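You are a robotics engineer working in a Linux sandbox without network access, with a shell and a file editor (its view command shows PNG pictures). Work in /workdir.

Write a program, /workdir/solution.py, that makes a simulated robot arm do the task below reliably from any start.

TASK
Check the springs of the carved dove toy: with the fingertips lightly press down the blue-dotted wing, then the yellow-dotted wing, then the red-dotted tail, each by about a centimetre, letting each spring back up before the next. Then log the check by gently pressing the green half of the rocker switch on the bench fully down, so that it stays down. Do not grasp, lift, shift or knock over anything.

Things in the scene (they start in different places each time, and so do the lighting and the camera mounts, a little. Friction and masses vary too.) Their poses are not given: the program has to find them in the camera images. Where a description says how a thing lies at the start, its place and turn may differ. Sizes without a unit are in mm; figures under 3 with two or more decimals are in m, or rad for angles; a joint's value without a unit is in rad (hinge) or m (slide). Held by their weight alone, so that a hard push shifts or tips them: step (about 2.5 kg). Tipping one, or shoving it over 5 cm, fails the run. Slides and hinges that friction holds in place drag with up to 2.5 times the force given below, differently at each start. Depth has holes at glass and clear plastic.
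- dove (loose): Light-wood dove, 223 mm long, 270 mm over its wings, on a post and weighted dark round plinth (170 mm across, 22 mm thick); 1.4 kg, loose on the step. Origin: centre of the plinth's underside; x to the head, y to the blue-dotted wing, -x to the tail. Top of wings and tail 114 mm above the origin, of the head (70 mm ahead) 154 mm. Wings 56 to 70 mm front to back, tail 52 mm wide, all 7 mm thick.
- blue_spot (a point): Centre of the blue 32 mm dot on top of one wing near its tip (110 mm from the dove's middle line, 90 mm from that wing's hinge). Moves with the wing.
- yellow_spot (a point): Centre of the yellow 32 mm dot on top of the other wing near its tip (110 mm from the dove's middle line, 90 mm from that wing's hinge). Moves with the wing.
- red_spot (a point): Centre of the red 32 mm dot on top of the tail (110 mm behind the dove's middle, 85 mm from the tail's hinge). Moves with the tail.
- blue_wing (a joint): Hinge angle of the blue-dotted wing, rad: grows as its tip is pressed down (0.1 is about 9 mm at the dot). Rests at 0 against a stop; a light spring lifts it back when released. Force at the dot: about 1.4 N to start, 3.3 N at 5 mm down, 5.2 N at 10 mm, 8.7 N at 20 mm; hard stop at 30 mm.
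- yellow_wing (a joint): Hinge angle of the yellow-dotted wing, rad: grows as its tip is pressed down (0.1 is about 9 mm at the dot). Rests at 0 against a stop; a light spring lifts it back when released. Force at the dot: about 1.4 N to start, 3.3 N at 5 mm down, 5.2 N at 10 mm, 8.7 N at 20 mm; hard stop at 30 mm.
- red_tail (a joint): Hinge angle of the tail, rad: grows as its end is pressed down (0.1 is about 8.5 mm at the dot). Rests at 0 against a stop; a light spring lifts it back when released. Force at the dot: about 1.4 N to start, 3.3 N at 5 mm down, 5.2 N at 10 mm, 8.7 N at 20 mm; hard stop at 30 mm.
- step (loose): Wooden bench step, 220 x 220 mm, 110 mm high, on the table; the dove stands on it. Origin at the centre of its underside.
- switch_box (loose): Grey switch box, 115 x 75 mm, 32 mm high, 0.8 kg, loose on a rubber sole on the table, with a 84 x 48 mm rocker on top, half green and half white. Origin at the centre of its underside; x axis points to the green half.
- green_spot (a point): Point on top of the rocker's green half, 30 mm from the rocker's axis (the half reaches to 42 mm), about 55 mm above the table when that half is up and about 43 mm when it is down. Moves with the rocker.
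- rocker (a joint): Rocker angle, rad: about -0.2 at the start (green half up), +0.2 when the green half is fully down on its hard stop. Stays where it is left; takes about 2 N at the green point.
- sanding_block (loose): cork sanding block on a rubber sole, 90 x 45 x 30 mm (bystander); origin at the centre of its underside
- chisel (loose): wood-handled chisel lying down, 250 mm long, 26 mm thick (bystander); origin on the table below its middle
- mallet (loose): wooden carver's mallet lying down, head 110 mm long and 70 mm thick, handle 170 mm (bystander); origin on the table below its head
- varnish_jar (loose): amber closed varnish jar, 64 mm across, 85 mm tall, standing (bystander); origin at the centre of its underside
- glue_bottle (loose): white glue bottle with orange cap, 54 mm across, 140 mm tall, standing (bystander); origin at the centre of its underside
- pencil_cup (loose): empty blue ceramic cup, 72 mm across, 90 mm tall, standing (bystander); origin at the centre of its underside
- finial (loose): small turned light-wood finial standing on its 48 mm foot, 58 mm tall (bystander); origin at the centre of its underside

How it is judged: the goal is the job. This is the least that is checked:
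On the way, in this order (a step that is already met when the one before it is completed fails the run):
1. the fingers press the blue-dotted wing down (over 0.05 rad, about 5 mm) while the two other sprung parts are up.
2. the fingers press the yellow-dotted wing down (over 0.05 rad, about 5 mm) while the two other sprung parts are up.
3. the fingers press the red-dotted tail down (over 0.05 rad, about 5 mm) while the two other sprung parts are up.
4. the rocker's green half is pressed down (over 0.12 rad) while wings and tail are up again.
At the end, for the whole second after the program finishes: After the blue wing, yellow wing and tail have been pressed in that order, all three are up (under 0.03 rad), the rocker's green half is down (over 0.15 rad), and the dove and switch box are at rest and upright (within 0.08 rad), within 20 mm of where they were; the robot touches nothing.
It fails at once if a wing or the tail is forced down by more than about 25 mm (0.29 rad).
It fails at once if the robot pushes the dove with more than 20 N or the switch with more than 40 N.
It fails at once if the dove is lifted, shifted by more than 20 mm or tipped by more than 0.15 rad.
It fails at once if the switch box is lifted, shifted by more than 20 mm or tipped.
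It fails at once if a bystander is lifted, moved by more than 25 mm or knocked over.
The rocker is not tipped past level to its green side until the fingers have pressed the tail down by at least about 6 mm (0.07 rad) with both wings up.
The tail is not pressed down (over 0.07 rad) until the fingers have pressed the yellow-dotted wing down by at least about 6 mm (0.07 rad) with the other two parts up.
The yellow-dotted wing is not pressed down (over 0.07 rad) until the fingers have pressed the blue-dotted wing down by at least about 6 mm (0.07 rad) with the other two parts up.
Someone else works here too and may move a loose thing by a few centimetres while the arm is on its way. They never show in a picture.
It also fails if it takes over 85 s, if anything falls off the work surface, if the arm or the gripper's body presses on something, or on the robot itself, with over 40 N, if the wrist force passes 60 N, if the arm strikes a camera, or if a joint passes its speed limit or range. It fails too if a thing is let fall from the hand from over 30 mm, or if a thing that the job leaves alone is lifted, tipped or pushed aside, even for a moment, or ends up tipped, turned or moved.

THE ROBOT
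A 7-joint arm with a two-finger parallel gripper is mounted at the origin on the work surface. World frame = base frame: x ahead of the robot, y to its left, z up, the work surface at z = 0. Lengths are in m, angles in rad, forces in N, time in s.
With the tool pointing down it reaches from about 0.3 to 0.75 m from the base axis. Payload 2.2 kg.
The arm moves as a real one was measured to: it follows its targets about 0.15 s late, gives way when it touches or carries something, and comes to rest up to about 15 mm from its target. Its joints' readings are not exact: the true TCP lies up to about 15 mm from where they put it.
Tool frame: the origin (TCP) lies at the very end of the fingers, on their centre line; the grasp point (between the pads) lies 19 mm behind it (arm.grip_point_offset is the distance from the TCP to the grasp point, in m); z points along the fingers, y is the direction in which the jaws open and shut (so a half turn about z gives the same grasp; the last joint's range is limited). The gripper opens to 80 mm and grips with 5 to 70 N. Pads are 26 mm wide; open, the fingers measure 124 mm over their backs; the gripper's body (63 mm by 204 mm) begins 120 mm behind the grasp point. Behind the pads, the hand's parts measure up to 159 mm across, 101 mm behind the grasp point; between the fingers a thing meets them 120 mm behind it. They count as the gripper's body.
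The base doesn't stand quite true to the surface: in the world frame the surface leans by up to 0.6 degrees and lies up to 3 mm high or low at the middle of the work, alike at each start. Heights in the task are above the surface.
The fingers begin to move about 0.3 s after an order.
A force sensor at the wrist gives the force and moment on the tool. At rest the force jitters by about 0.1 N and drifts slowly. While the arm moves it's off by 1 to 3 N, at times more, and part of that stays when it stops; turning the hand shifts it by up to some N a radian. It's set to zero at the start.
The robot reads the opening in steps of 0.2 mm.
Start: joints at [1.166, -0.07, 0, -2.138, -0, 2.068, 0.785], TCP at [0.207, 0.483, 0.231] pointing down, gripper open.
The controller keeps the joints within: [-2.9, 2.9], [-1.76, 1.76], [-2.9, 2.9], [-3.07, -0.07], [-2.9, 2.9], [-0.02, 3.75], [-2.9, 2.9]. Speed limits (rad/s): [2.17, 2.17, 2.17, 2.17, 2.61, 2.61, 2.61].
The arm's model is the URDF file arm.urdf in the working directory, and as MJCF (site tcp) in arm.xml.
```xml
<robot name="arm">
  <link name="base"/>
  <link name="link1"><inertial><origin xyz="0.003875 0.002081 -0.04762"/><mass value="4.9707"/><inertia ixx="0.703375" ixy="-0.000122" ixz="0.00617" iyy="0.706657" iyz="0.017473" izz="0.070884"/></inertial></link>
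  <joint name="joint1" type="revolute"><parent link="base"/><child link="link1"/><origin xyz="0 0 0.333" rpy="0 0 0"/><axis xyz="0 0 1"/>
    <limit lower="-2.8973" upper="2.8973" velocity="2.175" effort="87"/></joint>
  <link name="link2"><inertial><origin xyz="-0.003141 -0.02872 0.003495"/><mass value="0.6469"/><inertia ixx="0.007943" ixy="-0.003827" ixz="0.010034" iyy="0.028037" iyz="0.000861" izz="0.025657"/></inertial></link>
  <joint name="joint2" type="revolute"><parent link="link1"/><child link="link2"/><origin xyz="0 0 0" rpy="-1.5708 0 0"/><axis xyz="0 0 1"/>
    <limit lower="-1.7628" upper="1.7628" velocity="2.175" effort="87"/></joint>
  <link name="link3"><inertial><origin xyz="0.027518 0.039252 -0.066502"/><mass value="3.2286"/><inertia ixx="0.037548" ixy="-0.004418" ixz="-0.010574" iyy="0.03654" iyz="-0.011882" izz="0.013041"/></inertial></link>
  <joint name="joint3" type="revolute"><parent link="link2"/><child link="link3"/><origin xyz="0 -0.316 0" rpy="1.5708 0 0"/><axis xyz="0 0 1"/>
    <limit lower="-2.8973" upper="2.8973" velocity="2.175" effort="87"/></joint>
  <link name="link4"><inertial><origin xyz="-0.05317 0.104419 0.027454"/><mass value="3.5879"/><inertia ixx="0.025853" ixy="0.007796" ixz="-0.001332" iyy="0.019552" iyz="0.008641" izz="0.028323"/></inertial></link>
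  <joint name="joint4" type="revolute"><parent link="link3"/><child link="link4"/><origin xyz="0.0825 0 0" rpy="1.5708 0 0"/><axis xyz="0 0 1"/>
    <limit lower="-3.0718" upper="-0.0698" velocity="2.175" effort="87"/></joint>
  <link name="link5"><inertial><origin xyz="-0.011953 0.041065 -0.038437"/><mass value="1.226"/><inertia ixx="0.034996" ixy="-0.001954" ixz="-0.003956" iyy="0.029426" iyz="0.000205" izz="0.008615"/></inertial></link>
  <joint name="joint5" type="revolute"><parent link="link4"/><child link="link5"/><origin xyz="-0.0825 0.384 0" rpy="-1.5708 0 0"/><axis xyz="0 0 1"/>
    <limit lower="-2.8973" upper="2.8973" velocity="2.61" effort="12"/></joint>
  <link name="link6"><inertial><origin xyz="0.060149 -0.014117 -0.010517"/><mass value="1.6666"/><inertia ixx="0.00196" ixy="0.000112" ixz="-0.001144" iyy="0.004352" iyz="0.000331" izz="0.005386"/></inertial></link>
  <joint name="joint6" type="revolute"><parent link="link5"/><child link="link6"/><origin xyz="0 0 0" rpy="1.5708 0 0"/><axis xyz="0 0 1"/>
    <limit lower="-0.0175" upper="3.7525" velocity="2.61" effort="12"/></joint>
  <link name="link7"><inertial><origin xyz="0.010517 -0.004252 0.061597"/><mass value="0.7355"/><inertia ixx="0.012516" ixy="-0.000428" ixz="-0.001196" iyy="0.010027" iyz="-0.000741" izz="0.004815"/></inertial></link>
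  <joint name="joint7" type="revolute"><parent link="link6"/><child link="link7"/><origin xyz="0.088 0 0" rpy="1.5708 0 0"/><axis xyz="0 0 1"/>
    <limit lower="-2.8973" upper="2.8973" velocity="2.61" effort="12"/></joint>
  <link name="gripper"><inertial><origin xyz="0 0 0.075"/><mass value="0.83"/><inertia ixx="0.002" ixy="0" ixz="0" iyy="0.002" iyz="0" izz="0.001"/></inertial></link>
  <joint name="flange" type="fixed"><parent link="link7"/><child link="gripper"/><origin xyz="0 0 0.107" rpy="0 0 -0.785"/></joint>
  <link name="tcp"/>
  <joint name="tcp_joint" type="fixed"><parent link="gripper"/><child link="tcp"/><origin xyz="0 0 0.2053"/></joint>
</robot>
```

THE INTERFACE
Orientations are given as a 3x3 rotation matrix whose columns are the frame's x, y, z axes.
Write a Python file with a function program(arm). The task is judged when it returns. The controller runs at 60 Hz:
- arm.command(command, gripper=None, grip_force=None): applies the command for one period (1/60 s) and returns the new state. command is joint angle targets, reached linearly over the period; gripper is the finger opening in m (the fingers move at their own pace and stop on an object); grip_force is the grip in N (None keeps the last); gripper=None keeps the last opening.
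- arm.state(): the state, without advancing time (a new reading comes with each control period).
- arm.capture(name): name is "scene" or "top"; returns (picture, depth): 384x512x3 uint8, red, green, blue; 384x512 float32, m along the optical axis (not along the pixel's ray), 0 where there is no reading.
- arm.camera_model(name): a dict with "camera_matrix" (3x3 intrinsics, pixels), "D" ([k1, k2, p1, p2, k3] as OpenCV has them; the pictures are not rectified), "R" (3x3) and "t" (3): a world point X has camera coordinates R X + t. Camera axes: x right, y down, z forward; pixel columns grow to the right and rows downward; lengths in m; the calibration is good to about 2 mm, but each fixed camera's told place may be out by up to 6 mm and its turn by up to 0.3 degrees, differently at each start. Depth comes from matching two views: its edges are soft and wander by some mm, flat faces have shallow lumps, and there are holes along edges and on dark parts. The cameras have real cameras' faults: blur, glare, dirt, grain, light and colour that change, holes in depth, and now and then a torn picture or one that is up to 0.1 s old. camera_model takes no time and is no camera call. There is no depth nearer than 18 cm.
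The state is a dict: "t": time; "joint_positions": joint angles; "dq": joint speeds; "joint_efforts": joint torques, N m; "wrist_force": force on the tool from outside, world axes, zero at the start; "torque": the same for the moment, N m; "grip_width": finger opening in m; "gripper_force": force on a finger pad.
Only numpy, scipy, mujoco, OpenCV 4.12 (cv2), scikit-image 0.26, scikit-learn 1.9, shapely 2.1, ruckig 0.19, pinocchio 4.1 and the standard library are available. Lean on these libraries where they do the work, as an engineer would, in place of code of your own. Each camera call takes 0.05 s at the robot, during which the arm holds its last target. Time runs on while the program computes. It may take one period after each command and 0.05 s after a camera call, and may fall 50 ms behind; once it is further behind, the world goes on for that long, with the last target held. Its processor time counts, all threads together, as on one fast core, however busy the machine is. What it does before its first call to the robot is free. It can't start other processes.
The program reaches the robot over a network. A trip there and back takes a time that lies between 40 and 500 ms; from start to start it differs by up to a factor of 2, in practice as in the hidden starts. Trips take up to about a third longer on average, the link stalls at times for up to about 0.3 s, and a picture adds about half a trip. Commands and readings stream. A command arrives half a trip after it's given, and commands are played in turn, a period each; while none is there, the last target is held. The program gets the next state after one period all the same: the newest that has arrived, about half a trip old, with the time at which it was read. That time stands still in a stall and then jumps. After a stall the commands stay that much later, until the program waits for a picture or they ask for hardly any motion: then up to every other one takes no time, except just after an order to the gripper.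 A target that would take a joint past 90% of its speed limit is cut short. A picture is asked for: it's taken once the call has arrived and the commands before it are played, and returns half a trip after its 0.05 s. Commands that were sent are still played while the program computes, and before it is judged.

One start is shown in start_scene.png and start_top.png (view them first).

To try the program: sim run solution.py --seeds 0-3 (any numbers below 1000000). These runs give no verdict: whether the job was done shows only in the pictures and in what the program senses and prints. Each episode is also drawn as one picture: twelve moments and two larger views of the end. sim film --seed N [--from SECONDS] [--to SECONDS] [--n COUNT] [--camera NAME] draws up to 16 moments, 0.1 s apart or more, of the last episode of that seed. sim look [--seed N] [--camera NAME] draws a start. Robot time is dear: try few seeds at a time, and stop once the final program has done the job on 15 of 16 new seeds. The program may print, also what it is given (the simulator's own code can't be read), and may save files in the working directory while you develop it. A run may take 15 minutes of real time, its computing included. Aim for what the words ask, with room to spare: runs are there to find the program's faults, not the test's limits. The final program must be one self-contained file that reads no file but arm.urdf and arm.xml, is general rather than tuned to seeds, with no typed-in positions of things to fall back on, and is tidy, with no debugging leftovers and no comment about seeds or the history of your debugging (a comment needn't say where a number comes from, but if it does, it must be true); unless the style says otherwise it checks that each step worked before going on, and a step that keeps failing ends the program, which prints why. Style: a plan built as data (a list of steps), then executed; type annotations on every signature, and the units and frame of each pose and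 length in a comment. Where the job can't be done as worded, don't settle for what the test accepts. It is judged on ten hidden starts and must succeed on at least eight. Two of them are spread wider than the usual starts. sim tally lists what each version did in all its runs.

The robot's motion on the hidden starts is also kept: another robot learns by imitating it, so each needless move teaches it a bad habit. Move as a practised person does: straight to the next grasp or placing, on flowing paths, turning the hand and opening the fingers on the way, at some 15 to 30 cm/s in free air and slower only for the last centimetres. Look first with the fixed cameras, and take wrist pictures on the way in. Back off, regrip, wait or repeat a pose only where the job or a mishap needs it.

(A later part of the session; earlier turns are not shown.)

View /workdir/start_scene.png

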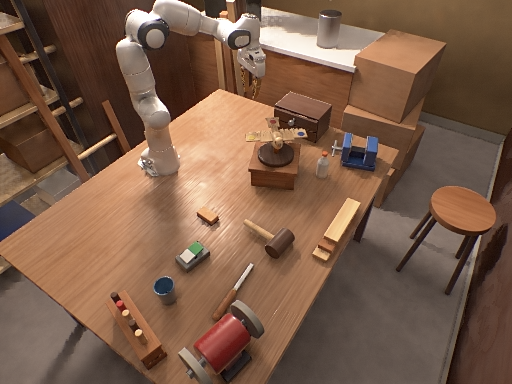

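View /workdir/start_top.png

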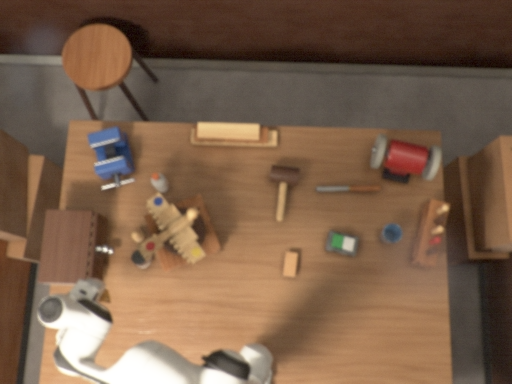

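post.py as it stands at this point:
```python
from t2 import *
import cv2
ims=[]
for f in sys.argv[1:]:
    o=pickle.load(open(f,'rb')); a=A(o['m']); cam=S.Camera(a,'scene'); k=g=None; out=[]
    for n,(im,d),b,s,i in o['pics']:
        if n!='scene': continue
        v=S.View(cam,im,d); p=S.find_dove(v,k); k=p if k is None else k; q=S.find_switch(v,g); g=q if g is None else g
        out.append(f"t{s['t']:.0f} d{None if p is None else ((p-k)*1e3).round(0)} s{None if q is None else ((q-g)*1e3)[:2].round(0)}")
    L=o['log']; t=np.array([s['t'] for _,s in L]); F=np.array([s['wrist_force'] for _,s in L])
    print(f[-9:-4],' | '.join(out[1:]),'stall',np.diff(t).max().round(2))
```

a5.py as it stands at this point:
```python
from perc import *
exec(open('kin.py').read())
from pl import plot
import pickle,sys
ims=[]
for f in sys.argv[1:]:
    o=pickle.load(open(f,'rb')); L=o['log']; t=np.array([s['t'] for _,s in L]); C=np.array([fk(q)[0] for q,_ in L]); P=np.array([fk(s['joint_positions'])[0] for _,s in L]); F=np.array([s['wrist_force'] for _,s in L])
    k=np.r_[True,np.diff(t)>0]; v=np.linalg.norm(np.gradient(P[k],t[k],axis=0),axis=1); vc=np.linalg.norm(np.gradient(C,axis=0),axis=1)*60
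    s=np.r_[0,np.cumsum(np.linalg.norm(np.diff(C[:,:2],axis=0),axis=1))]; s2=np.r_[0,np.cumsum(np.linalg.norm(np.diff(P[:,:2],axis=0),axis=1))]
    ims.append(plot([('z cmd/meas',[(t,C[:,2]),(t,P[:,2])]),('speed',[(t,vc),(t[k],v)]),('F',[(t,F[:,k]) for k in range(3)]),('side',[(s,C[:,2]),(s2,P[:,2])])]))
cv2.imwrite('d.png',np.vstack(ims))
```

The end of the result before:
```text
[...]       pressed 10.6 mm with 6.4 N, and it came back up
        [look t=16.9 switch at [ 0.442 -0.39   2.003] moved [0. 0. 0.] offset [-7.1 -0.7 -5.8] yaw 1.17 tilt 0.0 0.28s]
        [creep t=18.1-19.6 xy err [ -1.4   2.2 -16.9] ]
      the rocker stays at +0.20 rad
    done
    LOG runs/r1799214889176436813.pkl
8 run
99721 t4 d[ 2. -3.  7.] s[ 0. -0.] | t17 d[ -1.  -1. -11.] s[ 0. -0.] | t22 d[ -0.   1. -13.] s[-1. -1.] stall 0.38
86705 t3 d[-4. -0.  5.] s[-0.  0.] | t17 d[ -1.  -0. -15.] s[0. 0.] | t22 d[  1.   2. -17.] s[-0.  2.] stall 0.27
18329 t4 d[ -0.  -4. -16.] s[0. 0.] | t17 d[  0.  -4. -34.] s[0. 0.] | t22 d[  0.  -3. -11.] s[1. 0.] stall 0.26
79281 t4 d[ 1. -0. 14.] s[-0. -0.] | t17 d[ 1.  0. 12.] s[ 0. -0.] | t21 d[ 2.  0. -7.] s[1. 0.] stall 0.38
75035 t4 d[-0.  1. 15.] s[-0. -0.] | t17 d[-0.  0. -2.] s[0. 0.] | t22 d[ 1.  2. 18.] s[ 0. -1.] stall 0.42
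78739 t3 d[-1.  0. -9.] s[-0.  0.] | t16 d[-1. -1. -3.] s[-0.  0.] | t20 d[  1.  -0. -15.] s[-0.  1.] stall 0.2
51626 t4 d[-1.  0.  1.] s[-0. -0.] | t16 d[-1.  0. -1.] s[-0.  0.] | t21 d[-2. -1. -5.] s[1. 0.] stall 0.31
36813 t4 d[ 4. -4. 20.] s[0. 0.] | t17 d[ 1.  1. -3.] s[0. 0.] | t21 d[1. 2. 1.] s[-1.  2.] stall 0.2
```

```bash
cd /workdir; cat > diff.py <<'E'
import pickle,sys,cv2,numpy as np
ims=[]
for f in sys.argv[1:]:
    P=[p[1][0] for p in pickle.load(open(f,'rb'))['pics'] if p[0]=='scene']
    a,b=[cv2.GaussianBlur(cv2.cvtColor(x,cv2.COLOR_RGB2GRAY),(0,0),.7).astype(float)[70:350,110:400] for x in(P[0],P[-1])]; b*=np.median(a)/np.median(b)
    ims.append(cv2.resize(np.dstack([a,a,b]).clip(0,255).astype(np.uint8),None,fx=1.5,fy=1.5))
while len(ims)%4: ims.append(ims[0]*0)
cv2.imwrite('d.png',np.vstack([np.hstack(ims[i:i+4]) for i in range(0,len(ims),4)]))
E
python diff.py $(ls runs/*.pkl | tail -12); sim tally
```

View /workdir/d.png

```text
version 1, grab.py: 14 runs, on seeds 0-13; peak wrist force 0 N, highest fall 0 mm, largest shift of a thing to be left alone 0 mm
version 2, x.py: 3 runs, on seeds 0-2; peak wrist force 16 N, highest fall 0 mm, largest shift of a thing to be left alone 1 mm
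version 3, x.py: 2 runs, on seeds 3-4; peak wrist force 4 N, highest fall 0 mm, largest shift of a thing to be left alone 0 mm
version 4, x.py: 4 runs, on seeds 0-3; peak wrist force 15 N, highest fall 0 mm, largest shift of a thing to be left alone 0 mm
version 5, x.py: 8 runs, on seeds 4-11; peak wrist force 14 N, highest fall 0 mm, largest shift of a thing to be left alone 0 mm
The program as it stands hasn't run.
```

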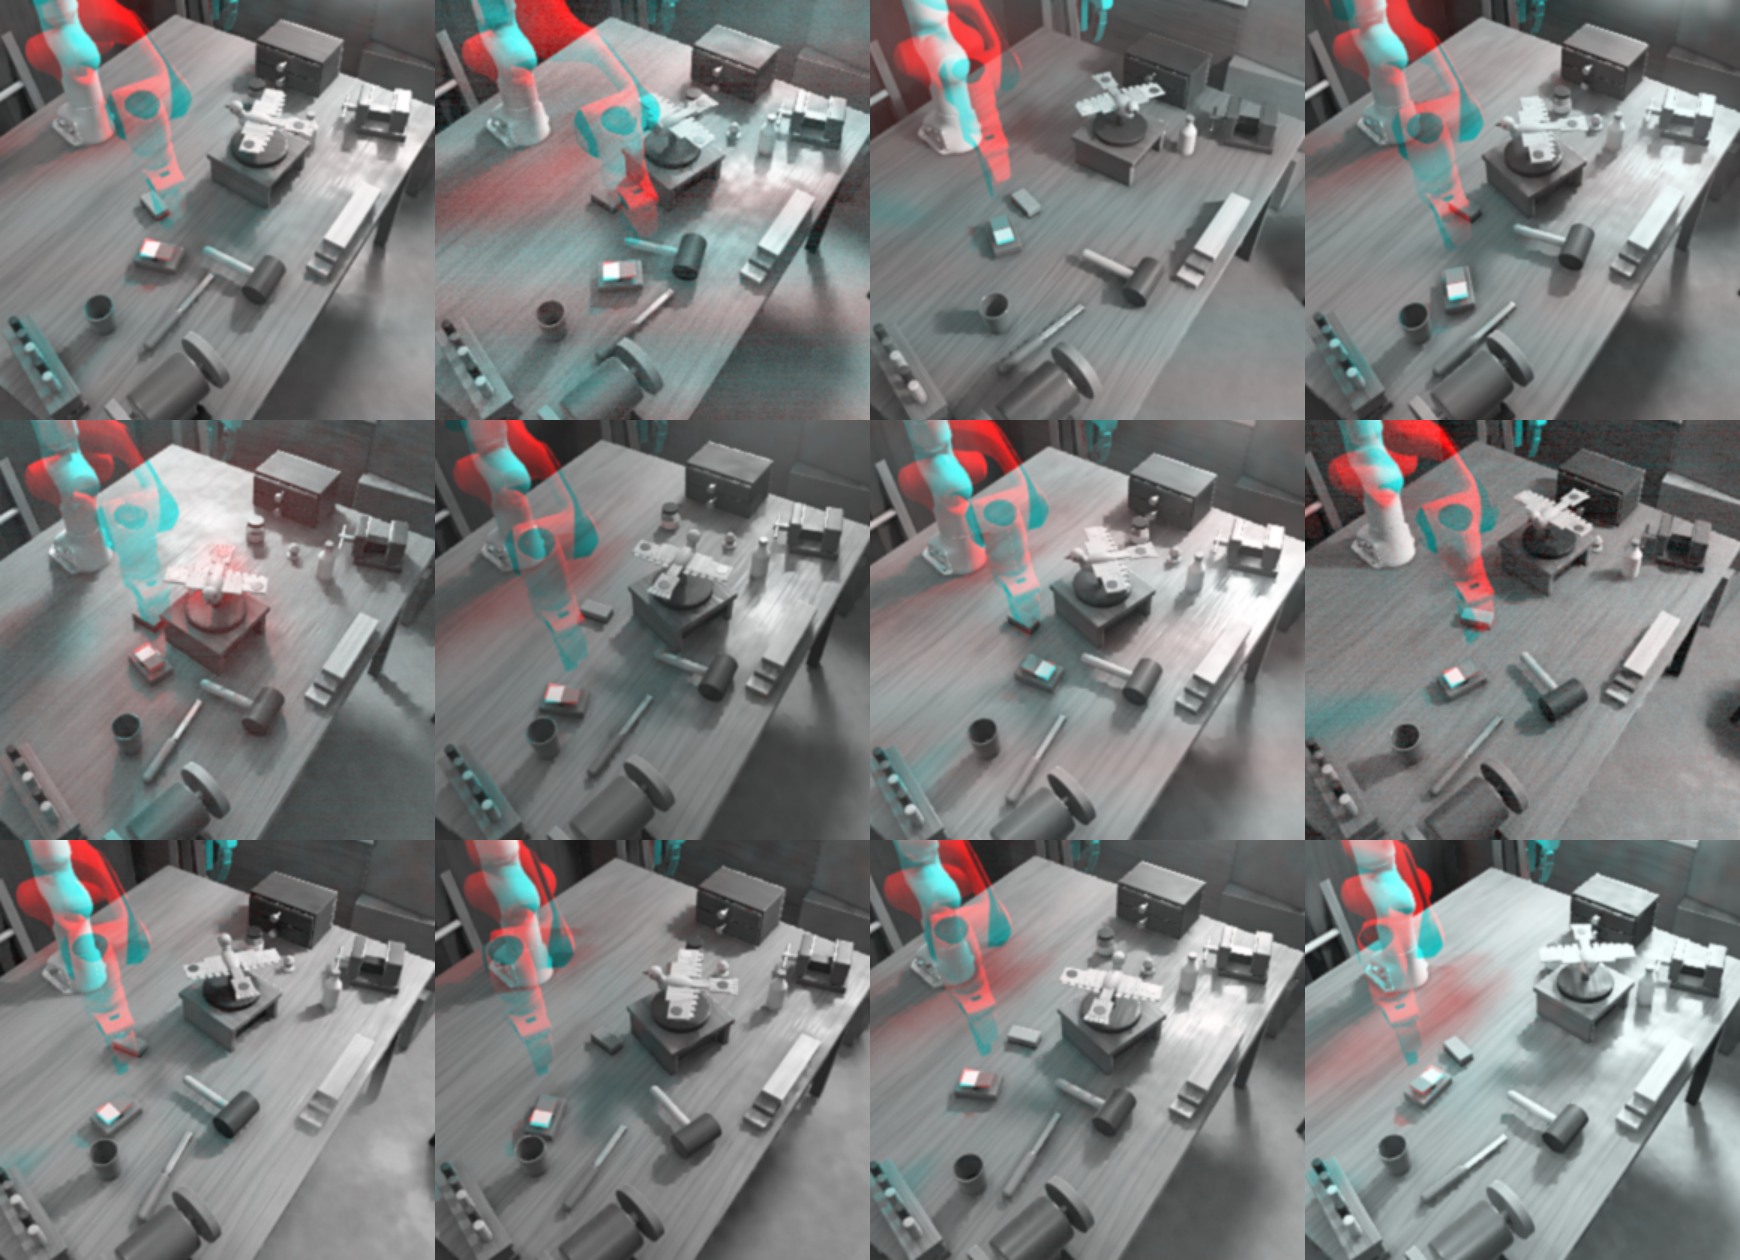

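```bash
cd /workdir; cat > injA.py <<'E'

def _shift(thing,dx,dy,da=0.):
    def f(job):
        p=job.poses[thing]; job.poses[thing]=p+np.r_[heading(p[2])[:2,:2]@[dx,dy],da]
    return Step(f'INJECT {thing.name} {dx} {dy}',f)
E
cp injA.py injB.py; cp injA.py injC.py
cat >> injA.py <<'E'
PLAN=[PLAN[0],_shift(DOVE,.03,.03,.2),_shift(SWITCH,-.03,.035,.2),PLAN[1],PLAN[2],_shift(DOVE,0,-.045),PLAN[3],_shift(DOVE,0.04,0),PLAN[4],PLAN[5],_shift(SWITCH,-.035,0),PLAN[6]]
E
cat >> injB.py <<'E'
PLAN=[PLAN[0],PLAN[1],_shift(DOVE,.036,0),PLAN[2],_shift(DOVE,0,.04),PLAN[3],_shift(DOVE,0,.036),PLAN[4],PLAN[5],_shift(SWITCH,.03,0),PLAN[6]]
E
cat >> injC.py <<'E'
UPRIGHT_REACH=0.56; ROOM=0.08
E
for p in A:2 B:9 C:6; do cat solution.py dev.py inj${p%:*}.py rec.py > x.py; sim run x.py --seeds ${p#*:} > out.txt; grep -vE "printed|drawn" out.txt; python post.py $(grep LOG out.txt | awk '{print $2}'); done; python a5.py $(ls runs/*.pkl | tail -3 | head -2)
```

View /workdir/d.png

```text
seed 2: ran (36.41 s, 0.18 s of it while the program computed)
  peaks (forces smoothed over 0.04 s; joint_speed as a share of its limit): {'wrist_N': 13.25, 'joint_speed': 0.25}
    find the dove and the switch
    INJECT dove 0.03 0.03
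    INJECT switch -0.03 0.035
    go over the blue dot
        [look t=3.7 dove at [ 0.577  0.135 -2.866] moved [  22.   39. -225.] offset [-3.7  6.6 -2.8] yaw 1.17 tilt 0.0 0.50s]
    press the blue-dotted wing
        [creep t=5.0-6.2 xy err [ 0.3 -0.3 -9.4] touch-expected -1.4 zero -0.3]
      pressed 11.0 mm with 5.7 N, and it came back up
    INJECT dove 0 -0.045
    press the yellow-dotted wing
        [creep t=8.8-10.4 xy err [  1.3  -0.6 -22.3] touch-expected -21.9 zero -0.1]
      attempt 1 failed: the fingers met no spring there
        [look t=11.3 dove at [ 0.574  0.134 -2.852] moved [  9. -44.  14.] offset [-4.8  6.   1.1] yaw 1.17 tilt 0.0 0.50s]
        [creep t=12.7-13.9 xy err [-2.1 -1.  -6.1] touch-expected 1.9 zero -0.0]
      pressed 11.2 mm with 5.6 N, and it came back up
    INJECT dove 0.04 0
    press the red-dotted tail
        [creep t=15.9-17.3 xy err [-2.4 -0.3 -4.4] touch-expected 0.0 zero 0.1]
      attempt 1 failed: the fingers met something stiffer than the spring
        [look t=18.2 dove at [ 0.575  0.132 -2.829] moved [38. 10. 23.] offset [-2.1  5.9 -1.4] yaw 1.17 tilt 0.0 0.52s]
        [creep t=19.5-21.2 xy err [ 0.   0.6 -8.1] touch-expected -0.1 zero -0.1]
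      pressed 11.6 mm with 7.1 N, and it came back up
    go over the switch
        [look t=24.7 switch at [ 0.522 -0.277  0.298] moved [  39.  -25. -197.] offset [-3.6  6.7 -2.7] yaw 1.17 tilt 0.0 0.51s]
    INJECT switch -0.035 0
    press the green half down
        [creep t=26.2-27.7 xy err [ 1.1 -0.6 -8.9] ]
      attempt 1 failed: the green half is not seen to be down
        [look t=29.4 switch at [ 0.522 -0.276  0.294] moved [33. 11. -3.] offset [-4.   6.  -2.6] yaw 1.17 tilt 0.0 0.95s]
        [creep t=31.3-33.1 xy err [  1.9   0.  -15.6] ]
      the rocker stays at +0.16 rad
    done
    LOG runs/r1799214984477049892.pkl
1 run
49892 t4 d[  4.   0. -28.] s[ 0. -0.] | t4 d[  2.   2. -26.] s[ 0. -0.] | t12 d[ 0.  1. -7.] s[ 0. -1.] | t12 d[-0.  1. -8.] s[-0. -1.] | t19 d[ 1. -1. 10.] s[ 0. -0.] | t19 d[-0. -0. 12.] s[ 0. -0.] | t25 d[ 1.  1. -8.] s[ 0. -0.] | t25 d[ 1.  1. -1.] s[ 0. -0.] | t30 d[-0.  1. -4.] s[-0.  0.] | t30 d[-1.  0.  4.] s[ 0. -0.] | t30 d[  1.   0. -12.] s[ 0. -0.] | t30 d[1. 1. 8.] s[-0.  0.] | t35 d[  1.   2. -18.] s[1. 0.] stall 0.47
seed 9: ran (33.47 s, 0.17 s of it while the program computed)
  peaks (forces smoothed over 0.04 s; joint_speed as a share of its limit): {'wrist_N': 13.35, 'joint_speed': 0.31}
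    find the dove and the switch
    go over the blue dot
        [look t=3.2 dove at [0.503 0.127 2.464] moved [-1.  0. -9.] offset [-9.4  7.3 -1.7] yaw 1.17 tilt 0.0 0.27s]
    INJECT dove 0.036 0
    press the blue-dotted wing
        [creep t=4.2-5.9 xy err [ -1.5   1.7 -22.1] touch-expected -9.3 zero -0.2]
      attempt 1 failed: the fingers met no spring there
        [look t=6.9 dove at [0.506 0.126 2.52 ] moved [ 31. -24.  56.] offset [-8.4  8.6 -2.2] yaw 1.17 tilt 0.0 0.45s]
        [creep t=8.2-9.4 xy err [-0.6  0.3 -6.4] touch-expected 1.6 zero -0.5]
      pressed 11.4 mm with 5.9 N, and it came back up
    INJECT dove 0 0.04
    press the yellow-dotted wing
        [creep t=11.6-12.9 xy err [-0.8 -0.8 -5.1] touch-expected 0.1 zero -0.6]
      attempt 1 failed: the fingers met something stiffer than the spring
        [look t=13.8 dove at [0.505 0.126 2.508] moved [ 23.  33. -13.] offset [-9.   7.3 -3. ] yaw 1.17 tilt 0.0 0.44s]
        [creep t=15.1-16.2 xy err [-0.5 -0.2 -6.3] touch-expected 1.7 zero -0.5]
      pressed 11.3 mm with 5.9 N, and it came back up
    INJECT dove 0 0.036
    press the red-dotted tail
        [creep t=18.4-19.6 xy err [-0.9  0.7 -8.6] touch-expected -0.6 zero -0.1]
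      pressed 10.8 mm with 5.7 N, and it came back up
    go over the switch
        [look t=22.8 switch at [ 0.463 -0.341  1.398] moved [-0.  0.  7.] offset [-9.1  7.3 -3. ] yaw 1.17 tilt 0.0 0.28s]
    INJECT switch 0.03 0
    press the green half down
        [creep t=24.1-26.1 xy err [  0.5   0.4 -32.1] ]
      attempt 1 failed: the fingers did not meet the rocker's stop
        [look t=27.2 switch at [ 0.464 -0.343  1.359] moved [ -5. -31. -40.] offset [-8.1  8.1 -4.2] yaw 1.17 tilt 0.0 0.46s]
        [creep t=28.7-30.3 xy err [ -0.7   1.4 -15.3] ]
      the rocker stays at +0.18 rad
    done
    LOG runs/r1799215029853579858.pkl
1 run
79858 t3 d[-1.  0. -9.] s[-0.  0.] | t7 d[ 2. -0. 43.] s[-0.  0.] | t7 d[ 2. -1. 48.] s[0. 0.] | t14 d[ 1. -1. 50.] s[0. 0.] | t14 d[ 2. -1. 32.] s[0. 0.] | t23 d[ 1. -0. 32.] s[-0.  0.] | t28 d[ 2.  0. 35.] s[ 0. -2.] | t28 d[ 1. -1. 55.] s[ 0. -1.] | t32 d[ 1. -2. 50.] s[ 0. -0.] stall 0.38
seed 6: ran (23.5 s, 0.28 s of it while the program computed)
  peaks (forces smoothed over 0.04 s; joint_speed as a share of its limit): {'wrist_N': 13.3, 'joint_speed': 0.41}
    find the dove and the switch
    go over the blue dot
        [look t=3.8 dove at [ 0.548 -0.047 -1.152] moved [ -1.  -3. -19.] offset [-4.7  1.8 -4.9] yaw 1.17 tilt 0.0 0.34s]
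    press the blue-dotted wing
        [creep t=4.9-6.1 xy err [ 0.4  0.2 -8.4] touch-expected -0.4 zero 0.2]
      pressed 11.7 mm with 6.1 N, and it came back up
    press the yellow-dotted wing
        [creep t=8.4-9.8 xy err [  1.2  -0.1 -11. ] touch-expected -3.0 zero 0.2]
      pressed 11.4 mm with 5.9 N, and it came back up
    press the red-dotted tail
        [creep t=12.0-13.3 xy err [ 1.  -0.2 -8. ] touch-expected 0.0 zero 0.2]
      pressed 11.2 mm with 5.9 N, and it came back up
    go over the switch
        [look t=16.5 switch at [ 0.465 -0.238 -0.326] moved [0. 0. 3.] offset [-1.2  4.   0. ] yaw 1.92 tilt -0.2 0.33s]
    press the green half down
        [creep t=17.8-19.9 xy err [  1.5   0.5 -15.2] ]
      the rocker stays at +0.22 rad
    done
    LOG runs/r1799215065495114558.pkl
1 run
14558 t4 d[ -1.  -3. -19.] s[0. 0.] | t17 d[ -2.  -2. -16.] s[0. 0.] | t22 d[ -1.  -1. -19.] s[2. 1.] stall 0.36
```

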